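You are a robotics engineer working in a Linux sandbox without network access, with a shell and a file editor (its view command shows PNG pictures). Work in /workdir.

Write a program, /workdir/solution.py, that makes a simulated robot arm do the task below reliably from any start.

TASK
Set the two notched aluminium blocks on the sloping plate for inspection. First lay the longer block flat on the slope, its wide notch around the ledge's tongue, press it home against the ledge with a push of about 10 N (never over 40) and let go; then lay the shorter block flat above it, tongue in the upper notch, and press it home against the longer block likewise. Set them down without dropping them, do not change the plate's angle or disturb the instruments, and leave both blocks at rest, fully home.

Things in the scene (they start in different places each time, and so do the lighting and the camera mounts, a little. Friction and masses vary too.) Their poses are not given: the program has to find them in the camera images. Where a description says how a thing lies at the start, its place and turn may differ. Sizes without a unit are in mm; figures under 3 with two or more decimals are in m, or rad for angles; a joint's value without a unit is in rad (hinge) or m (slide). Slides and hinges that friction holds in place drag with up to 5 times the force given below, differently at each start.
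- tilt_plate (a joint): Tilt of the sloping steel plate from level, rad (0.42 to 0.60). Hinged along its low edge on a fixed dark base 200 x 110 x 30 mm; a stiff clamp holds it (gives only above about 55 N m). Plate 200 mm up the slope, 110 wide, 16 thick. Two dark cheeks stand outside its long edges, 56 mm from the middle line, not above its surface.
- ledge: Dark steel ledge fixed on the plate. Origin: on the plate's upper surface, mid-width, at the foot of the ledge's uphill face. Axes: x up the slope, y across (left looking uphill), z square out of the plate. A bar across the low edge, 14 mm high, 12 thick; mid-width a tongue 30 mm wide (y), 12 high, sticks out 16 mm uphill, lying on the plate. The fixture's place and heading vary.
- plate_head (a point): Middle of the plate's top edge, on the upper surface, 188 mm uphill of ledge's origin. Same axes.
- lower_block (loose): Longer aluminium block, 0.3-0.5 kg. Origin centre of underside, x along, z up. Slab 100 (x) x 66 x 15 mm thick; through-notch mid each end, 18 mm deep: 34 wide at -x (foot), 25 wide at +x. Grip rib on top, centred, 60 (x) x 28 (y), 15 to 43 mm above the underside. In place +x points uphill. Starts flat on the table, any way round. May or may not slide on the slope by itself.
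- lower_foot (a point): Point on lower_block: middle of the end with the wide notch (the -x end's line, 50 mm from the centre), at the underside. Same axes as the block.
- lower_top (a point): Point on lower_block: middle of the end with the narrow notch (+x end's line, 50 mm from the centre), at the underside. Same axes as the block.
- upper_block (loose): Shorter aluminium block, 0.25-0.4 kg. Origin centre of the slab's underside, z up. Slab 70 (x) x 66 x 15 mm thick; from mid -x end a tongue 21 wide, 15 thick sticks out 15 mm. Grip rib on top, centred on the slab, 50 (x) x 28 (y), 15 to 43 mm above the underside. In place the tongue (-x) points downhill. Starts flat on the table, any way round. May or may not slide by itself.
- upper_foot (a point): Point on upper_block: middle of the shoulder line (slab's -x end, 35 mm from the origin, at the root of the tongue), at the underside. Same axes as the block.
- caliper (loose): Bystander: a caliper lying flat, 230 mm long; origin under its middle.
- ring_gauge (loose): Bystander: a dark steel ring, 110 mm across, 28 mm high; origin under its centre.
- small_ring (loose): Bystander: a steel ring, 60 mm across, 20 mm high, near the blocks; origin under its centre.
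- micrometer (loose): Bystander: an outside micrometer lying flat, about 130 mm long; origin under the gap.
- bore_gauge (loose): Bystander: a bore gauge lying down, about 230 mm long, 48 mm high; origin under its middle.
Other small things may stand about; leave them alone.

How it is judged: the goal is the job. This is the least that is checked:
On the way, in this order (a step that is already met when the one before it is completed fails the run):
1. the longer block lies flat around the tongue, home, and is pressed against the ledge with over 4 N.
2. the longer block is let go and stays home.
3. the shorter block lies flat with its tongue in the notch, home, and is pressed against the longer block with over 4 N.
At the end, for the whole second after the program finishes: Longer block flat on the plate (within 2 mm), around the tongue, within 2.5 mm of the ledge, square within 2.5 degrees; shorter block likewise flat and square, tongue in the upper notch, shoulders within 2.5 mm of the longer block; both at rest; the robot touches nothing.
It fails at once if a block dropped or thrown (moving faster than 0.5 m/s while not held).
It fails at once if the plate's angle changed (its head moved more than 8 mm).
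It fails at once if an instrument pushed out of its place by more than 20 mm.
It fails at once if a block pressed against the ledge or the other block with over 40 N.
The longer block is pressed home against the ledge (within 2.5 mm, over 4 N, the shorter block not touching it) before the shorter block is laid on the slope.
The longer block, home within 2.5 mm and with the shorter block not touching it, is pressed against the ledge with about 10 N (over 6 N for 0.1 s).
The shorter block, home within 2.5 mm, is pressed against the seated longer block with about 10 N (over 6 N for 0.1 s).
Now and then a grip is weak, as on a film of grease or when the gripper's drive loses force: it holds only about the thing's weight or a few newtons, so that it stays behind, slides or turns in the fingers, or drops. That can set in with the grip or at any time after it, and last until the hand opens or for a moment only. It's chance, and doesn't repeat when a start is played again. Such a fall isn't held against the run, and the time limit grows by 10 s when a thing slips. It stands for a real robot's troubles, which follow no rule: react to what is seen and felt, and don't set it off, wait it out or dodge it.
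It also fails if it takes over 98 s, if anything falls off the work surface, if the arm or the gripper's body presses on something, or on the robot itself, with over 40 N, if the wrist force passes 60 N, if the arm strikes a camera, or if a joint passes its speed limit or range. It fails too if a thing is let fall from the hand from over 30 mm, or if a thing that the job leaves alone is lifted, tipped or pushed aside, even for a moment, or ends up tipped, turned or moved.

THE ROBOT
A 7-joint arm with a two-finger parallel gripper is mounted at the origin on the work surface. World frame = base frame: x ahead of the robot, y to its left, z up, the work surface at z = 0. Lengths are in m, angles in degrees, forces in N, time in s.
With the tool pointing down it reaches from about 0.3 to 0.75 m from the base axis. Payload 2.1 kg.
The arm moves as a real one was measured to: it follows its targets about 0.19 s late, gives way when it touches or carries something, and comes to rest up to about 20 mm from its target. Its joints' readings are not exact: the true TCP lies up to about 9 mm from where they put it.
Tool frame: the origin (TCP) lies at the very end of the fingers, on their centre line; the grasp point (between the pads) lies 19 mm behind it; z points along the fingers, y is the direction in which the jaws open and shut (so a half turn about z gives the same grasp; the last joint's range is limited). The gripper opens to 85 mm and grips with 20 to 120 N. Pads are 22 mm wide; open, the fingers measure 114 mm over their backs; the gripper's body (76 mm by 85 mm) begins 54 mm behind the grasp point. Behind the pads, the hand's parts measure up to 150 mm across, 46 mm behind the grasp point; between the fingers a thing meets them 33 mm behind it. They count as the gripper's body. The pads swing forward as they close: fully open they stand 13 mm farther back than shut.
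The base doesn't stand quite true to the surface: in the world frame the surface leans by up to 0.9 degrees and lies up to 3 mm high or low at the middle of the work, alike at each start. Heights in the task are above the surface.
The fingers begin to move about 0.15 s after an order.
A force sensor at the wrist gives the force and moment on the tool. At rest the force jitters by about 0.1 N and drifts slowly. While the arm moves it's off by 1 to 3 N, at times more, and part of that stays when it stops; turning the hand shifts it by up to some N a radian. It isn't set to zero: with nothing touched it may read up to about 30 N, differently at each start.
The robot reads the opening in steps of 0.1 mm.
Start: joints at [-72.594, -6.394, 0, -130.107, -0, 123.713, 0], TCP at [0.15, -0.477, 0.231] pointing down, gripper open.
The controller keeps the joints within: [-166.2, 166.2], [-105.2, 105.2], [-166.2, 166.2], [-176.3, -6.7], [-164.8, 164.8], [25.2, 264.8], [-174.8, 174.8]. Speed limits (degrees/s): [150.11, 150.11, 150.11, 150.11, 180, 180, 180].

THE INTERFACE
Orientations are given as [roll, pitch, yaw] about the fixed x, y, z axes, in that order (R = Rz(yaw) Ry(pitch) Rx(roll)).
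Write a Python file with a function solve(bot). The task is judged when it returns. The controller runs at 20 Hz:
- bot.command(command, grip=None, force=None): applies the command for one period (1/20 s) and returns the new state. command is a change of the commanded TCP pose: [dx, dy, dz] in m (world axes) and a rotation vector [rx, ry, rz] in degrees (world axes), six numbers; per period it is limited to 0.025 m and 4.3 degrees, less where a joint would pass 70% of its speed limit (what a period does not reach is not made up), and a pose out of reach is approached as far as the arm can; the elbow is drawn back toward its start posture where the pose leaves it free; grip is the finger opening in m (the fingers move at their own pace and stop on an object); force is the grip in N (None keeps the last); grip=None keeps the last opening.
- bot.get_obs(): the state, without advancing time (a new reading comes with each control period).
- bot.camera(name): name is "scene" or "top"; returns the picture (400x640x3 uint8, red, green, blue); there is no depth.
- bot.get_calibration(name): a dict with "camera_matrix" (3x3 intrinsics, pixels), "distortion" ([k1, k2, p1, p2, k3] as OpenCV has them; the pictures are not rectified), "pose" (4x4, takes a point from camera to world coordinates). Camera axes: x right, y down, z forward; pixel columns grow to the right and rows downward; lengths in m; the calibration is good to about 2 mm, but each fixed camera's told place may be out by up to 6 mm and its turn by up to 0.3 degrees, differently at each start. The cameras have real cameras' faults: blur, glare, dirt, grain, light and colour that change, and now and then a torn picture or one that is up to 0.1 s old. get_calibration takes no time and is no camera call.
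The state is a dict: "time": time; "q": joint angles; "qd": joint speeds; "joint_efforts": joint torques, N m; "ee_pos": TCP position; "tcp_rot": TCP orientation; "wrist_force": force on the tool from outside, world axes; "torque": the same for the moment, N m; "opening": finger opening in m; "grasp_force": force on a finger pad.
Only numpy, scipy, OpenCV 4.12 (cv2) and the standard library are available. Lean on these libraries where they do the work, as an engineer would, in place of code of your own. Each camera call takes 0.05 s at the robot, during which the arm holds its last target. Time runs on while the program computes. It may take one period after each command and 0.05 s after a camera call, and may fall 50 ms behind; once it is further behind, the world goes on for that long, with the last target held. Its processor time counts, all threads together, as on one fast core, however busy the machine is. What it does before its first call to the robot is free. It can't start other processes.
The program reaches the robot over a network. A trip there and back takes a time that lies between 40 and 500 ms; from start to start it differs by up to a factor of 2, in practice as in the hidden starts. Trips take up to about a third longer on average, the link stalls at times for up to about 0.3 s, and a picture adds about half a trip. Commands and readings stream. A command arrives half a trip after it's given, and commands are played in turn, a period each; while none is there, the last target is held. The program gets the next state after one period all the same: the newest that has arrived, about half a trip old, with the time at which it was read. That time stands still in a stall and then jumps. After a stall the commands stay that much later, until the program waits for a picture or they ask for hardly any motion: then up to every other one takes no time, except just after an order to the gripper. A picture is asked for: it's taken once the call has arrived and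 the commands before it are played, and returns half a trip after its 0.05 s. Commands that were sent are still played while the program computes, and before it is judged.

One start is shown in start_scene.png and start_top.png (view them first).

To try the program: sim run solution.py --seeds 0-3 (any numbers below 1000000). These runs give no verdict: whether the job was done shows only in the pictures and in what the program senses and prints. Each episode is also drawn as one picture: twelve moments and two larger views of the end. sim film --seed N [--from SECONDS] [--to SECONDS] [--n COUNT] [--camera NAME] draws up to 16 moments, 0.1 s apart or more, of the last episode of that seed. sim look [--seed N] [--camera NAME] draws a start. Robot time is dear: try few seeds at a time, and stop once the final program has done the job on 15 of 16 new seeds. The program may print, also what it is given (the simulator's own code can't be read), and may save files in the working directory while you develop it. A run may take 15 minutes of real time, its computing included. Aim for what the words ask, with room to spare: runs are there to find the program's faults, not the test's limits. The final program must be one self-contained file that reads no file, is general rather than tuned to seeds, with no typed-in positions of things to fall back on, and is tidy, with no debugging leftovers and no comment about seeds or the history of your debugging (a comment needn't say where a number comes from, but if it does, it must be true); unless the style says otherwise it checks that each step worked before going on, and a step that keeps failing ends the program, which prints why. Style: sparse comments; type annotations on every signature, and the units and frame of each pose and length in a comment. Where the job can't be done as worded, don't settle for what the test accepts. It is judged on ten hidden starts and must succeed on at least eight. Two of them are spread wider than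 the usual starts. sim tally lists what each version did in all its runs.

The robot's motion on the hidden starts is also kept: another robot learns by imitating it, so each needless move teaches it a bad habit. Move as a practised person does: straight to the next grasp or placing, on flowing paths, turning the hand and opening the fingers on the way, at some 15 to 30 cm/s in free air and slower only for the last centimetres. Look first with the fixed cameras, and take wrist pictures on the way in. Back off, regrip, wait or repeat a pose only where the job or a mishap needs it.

View /workdir/start_scene.png

View /workdir/start_top.png

```bash
cd /workdir; ls -la; sim --help; sim run --help; sim look --help; sim film --help; nproc; python3 -c "import scipy, numpy, cv2; print(scipy.__version__, numpy.__version__, cv2.__version__)"
```

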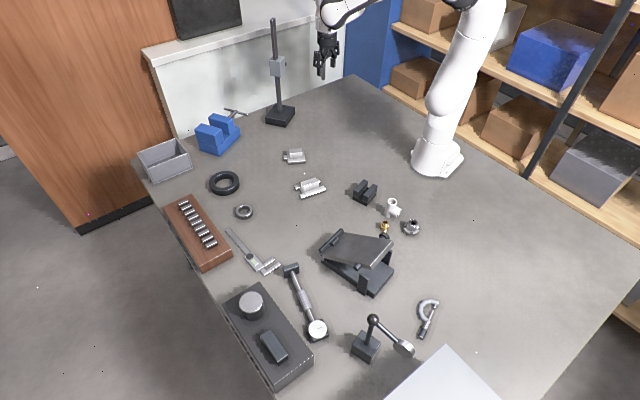

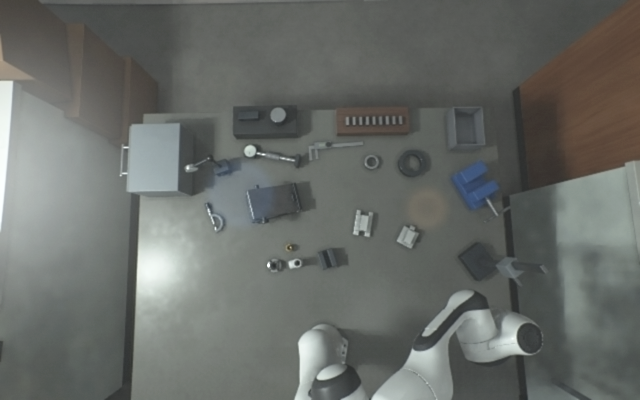

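```text
total 600
drwxr-xr-x  3 agent agent   4096 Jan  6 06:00 .
drwxr-xr-x 23 root  root    4096 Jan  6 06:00 ..
drwxr-xr-x  2 agent agent   4096 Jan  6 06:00 pics
-rw-r--r--  1 agent agent 343790 Jan  1  1970 start_scene.png
-rw-r--r--  1 agent agent 255585 Jan  1  1970 start_top.png
usage: sim [-h] {run,look,film,tally} ...

positional arguments:
  {run,look,film,tally}

options:
  -h, --help            show this help message and exit
usage: sim run [-h] [--seeds SEEDS] [--film] program

positional arguments:
  program

options:
  -h, --help     show this help message and exit
  --seeds SEEDS
  --film
usage: sim look [-h] [--seed SEED] [--camera CAMERA]

options:
  -h, --help       show this help message and exit
  --seed SEED
  --camera CAMERA
usage: sim film [-h] [--seed SEED] [--from START] [--to STOP] [--n N]
                [--camera CAMERA]

options:
  -h, --help       show this help message and exit
  --seed SEED
  --from START
  --to STOP
  --n N
  --camera CAMERA
4
1.16.1 2.3.5 4.12.0
```

```bash
cd /workdir; mkdir -p data; cat > grab.py <<'E'
import numpy as np, cv2, pickle, time, os
def solve(bot):
    o=bot.get_obs(); print(o)
    d={'obs':o}
    for n in ('scene','top'):
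        d[n+'_cal']=bot.get_calibration(n); print(d[n+'_cal'])
        d[n]=[]
    for i in range(4):
        for n in ('scene','top'):
            d[n].append(bot.camera(n)); print(n,bot.get_obs()['time'])
    k=len(os.listdir('data'))
    pickle.dump(d,open('data/g%02d.pkl'%k,'wb'))
E
sim run grab.py --seeds 0; ls data pics; sim tally
python3 -c "
import cv2
a=cv2.imread('start_scene.png');b=cv2.imread('start_top.png')
cv2.imwrite('z1.png',cv2.resize(a[130:310,240:440],None,fx=6,fy=6,interpolation=cv2.INTER_CUBIC))
cv2.imwrite('z2.png',cv2.resize(b[150:290,230:440],None,fx=6,fy=6,interpolation=cv2.INTER_CUBIC))"
```

View /workdir/z1.png

View /workdir/z2.png

```text
seed 0: ran (3.68 s)
  peaks (forces smoothed over 0.04 s; joint_speed as a share of its limit): {'wrist_N': 0.05, 'joint_speed': 0.0}
  printed:
    {'time': 0.0, 'q': array([-7.25947507e+01, -6.01281679e+00,  2.54114526e-03, -1.30067875e+02,
           -5.31302145e-04,  1.23715765e+02,  1.88592954e-03]), 'qd': array([-0.11924093, -0.02241093, -0.09367289,  0.01284966,  0.06218456,
            0.16438241, -0.02933643]), 'joint_efforts': array([ -0.27913494, -27.69545886,  -0.41150366,  23.4263039 ,
             0.66326192,   2.56155644,  -0.06064789]), 'ee_pos': array([ 0.14947113, -0.47674354,  0.22830262]), 'tcp_rot': array([179.99928245,   0.33929315, -72.5938162 ]), 'wrist_force': array([  3.37147448,   6.41883091, -10.74764105]), 'torque': array([ 0.20676912, -0.00965973,  0.05592771]), 'grasp_force': 0.0, 'opening': 0.08537600000000001}
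    {'camera_matrix': array([[363.125     ,   0.        , 321.375     ],
           [  0.        , 362.15      , 206.90833333],
           [  0.        ,   0.        ,   1.        ]]), 'distortion': array([-0.05182,  0.05373,  0.00024,  0.00125, -0.01751]), 'pose': array([[-0.80724355,  0.44732863, -0.3850389 ,  0.9834475 ],
           [ 0.59018587,  0.61863606, -0.51862323,  0.61929507],
           [ 0.00620393, -0.64589978, -0.76339701,  0.98746835],
           [ 0.        ,  0.        ,  0.        ,  1.        ]])}
    {'camera_matrix': array([[352.43333333,   0.        , 319.5       ],
           [  0.        , 352.43333333, 199.5       ],
           [  0.        ,   0.        ,   1.        ]]), 'distortion': array([-0.05,  0.06,  0.  ,  0.  ,  0.  ]), 'pose': array([[-0.0073096 , -0.9905893 ,  0.13667265,  0.3746746 ],
           [-0.99995104,  0.00815249,  0.00560852, -0.00357619],
           [-0.00666996, -0.13662497, -0.99060039,  1.41714849],
           [ 0.        ,  0.        ,  0.        ,  1.        ]])}
    scene 0.225
    top 0.5333
    scene 0.8083
    top 1.1083
    scene 1.4167
    top 1.7167
    scene 2.0167
    top 2.2917
1 run
data:
g00.pkl

pics:
version 1, grab.py: 1 runs, on seeds 0; peak wrist force 0 N, highest fall 0 mm, largest shift of a thing to be left alone 0 mm
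The program as it stands hasn't run.
```

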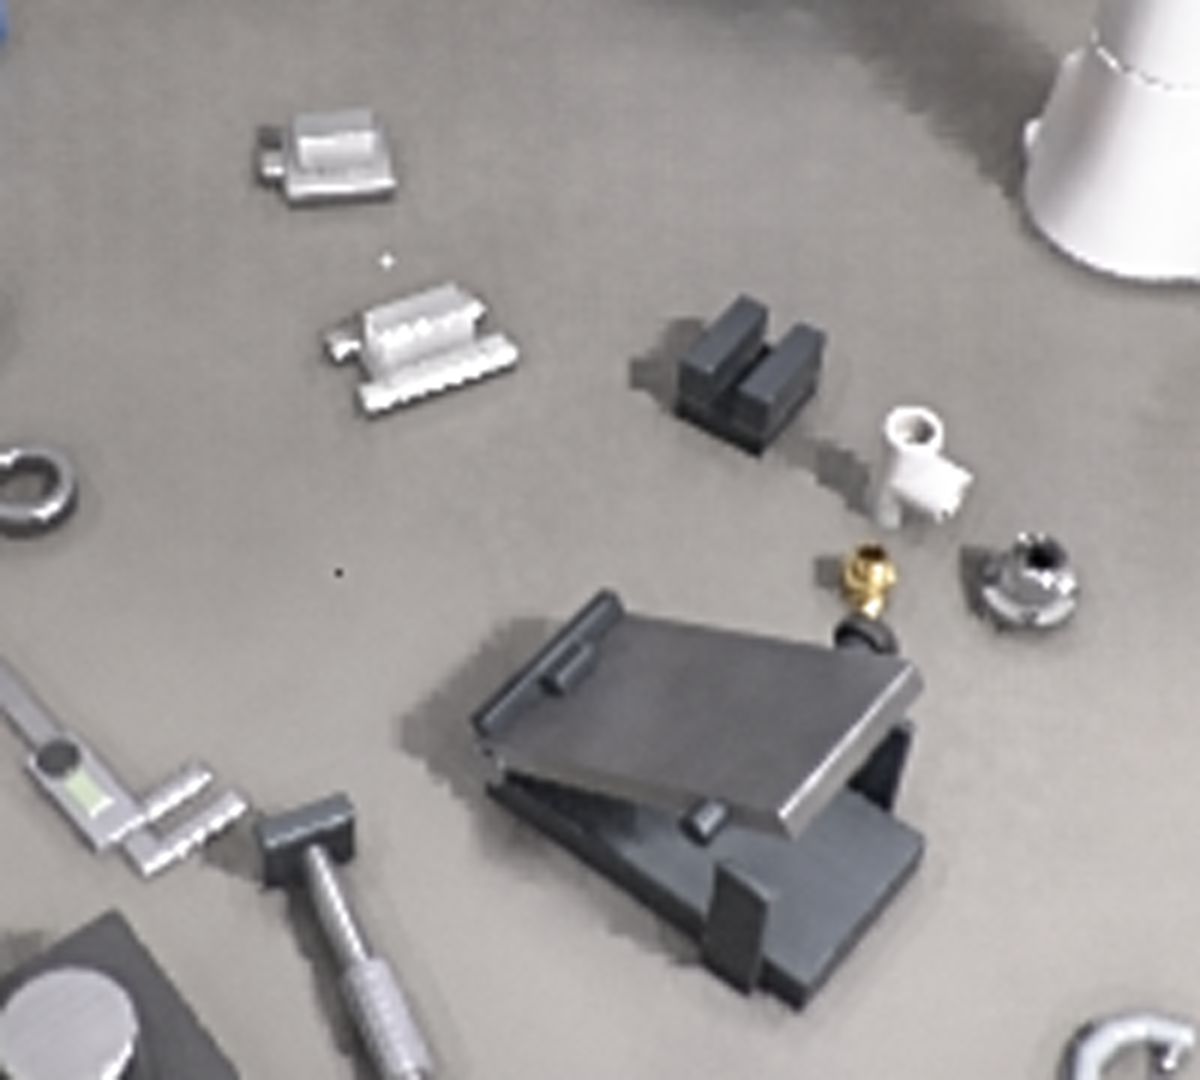

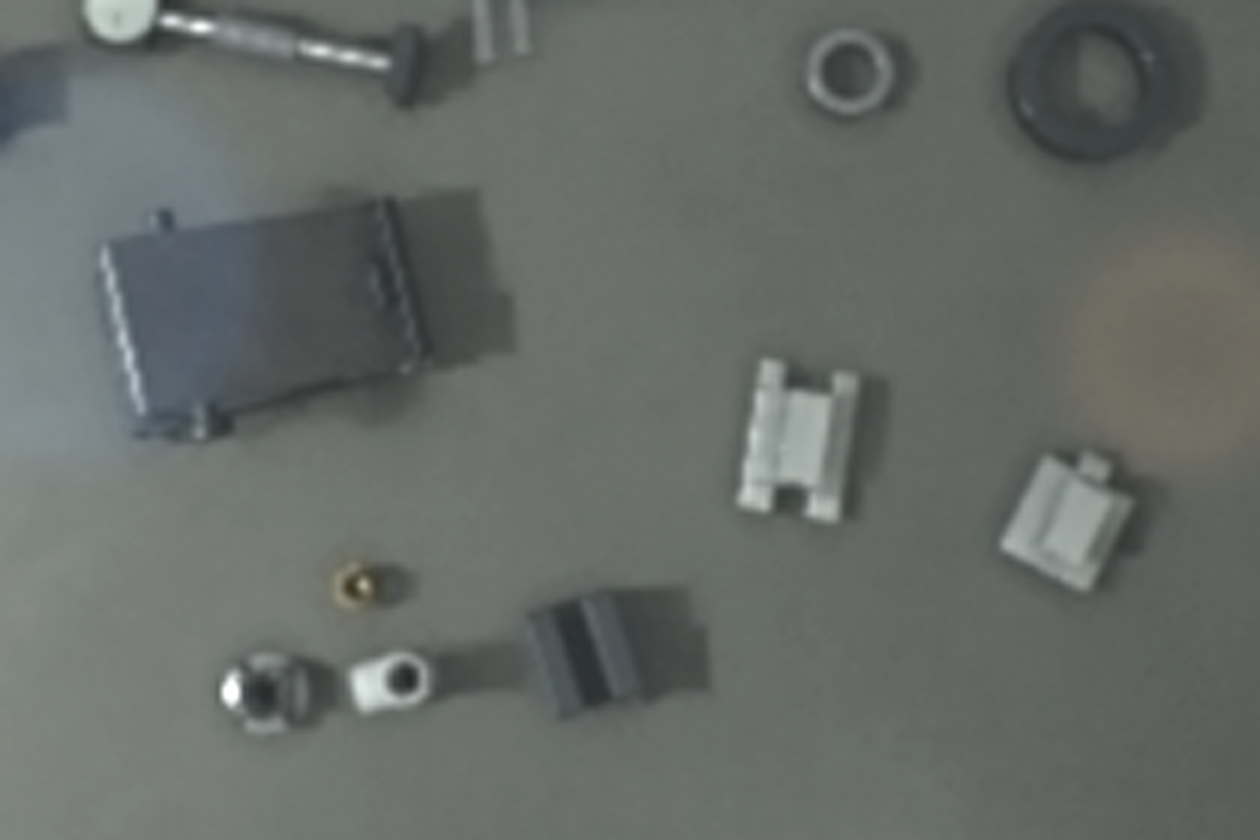

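```bash
cd /workdir; for s in 1 2 3 4 5 6; do sim look --seed $s --camera top; sim look --seed $s --camera scene; done; ls -la pics; sim tally
```

```text
picture: /workdir/pics/look_1.png
picture: /workdir/pics/look_2.png
picture: /workdir/pics/look_3.png
picture: /workdir/pics/look_4.png
picture: /workdir/pics/look_5.png
picture: /workdir/pics/look_6.png
picture: /workdir/pics/look_7.png
picture: /workdir/pics/look_8.png
picture: /workdir/pics/look_9.png
picture: /workdir/pics/look_10.png
picture: /workdir/pics/look_11.png
picture: /workdir/pics/look_12.png
total 4092
drwxr-xr-x 2 agent agent   4096 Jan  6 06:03 .
drwxr-xr-x 4 agent agent   4096 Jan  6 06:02 ..
-rw-r--r-- 1 agent agent 267642 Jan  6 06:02 look_1.png
-rw-r--r-- 1 agent agent 560049 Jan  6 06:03 look_10.png
-rw-r--r-- 1 agent agent 366476 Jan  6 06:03 look_11.png
-rw-r--r-- 1 agent agent 475229 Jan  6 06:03 look_12.png
-rw-r--r-- 1 agent agent 331372 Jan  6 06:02 look_2.png
-rw-r--r-- 1 agent agent 351320 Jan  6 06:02 look_3.png
-rw-r--r-- 1 agent agent 329474 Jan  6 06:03 look_4.png
-rw-r--r-- 1 agent agent 286343 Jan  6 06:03 look_5.png
-rw-r--r-- 1 agent agent 330850 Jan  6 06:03 look_6.png
-rw-r--r-- 1 agent agent 260891 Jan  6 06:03 look_7.png
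-rw-r--r-- 1 agent agent 334112 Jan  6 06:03 look_8.png
-rw-r--r-- 1 agent agent 266777 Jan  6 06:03 look_9.png
version 1, grab.py: 1 runs, on seeds 0; peak wrist force 0 N, highest fall 0 mm, largest shift of a thing to be left alone 0 mm
The program as it stands hasn't run.
```

```bash
cd /workdir; python3 -c "
import cv2,numpy as np
im=[cv2.imread('pics/look_%d.png'%i) for i in range(1,13)]
print(im[0].shape)
cv2.imwrite('z1.png',np.vstack([np.hstack(im[i:i+2]) for i in range(0,6,2)]))
cv2.imwrite('z2.png',np.vstack([np.hstack(im[i:i+2]) for i in range(6,12,2)]))"
```

View /workdir/z1.png

View /workdir/z2.png

```text
(400, 640, 3)
```

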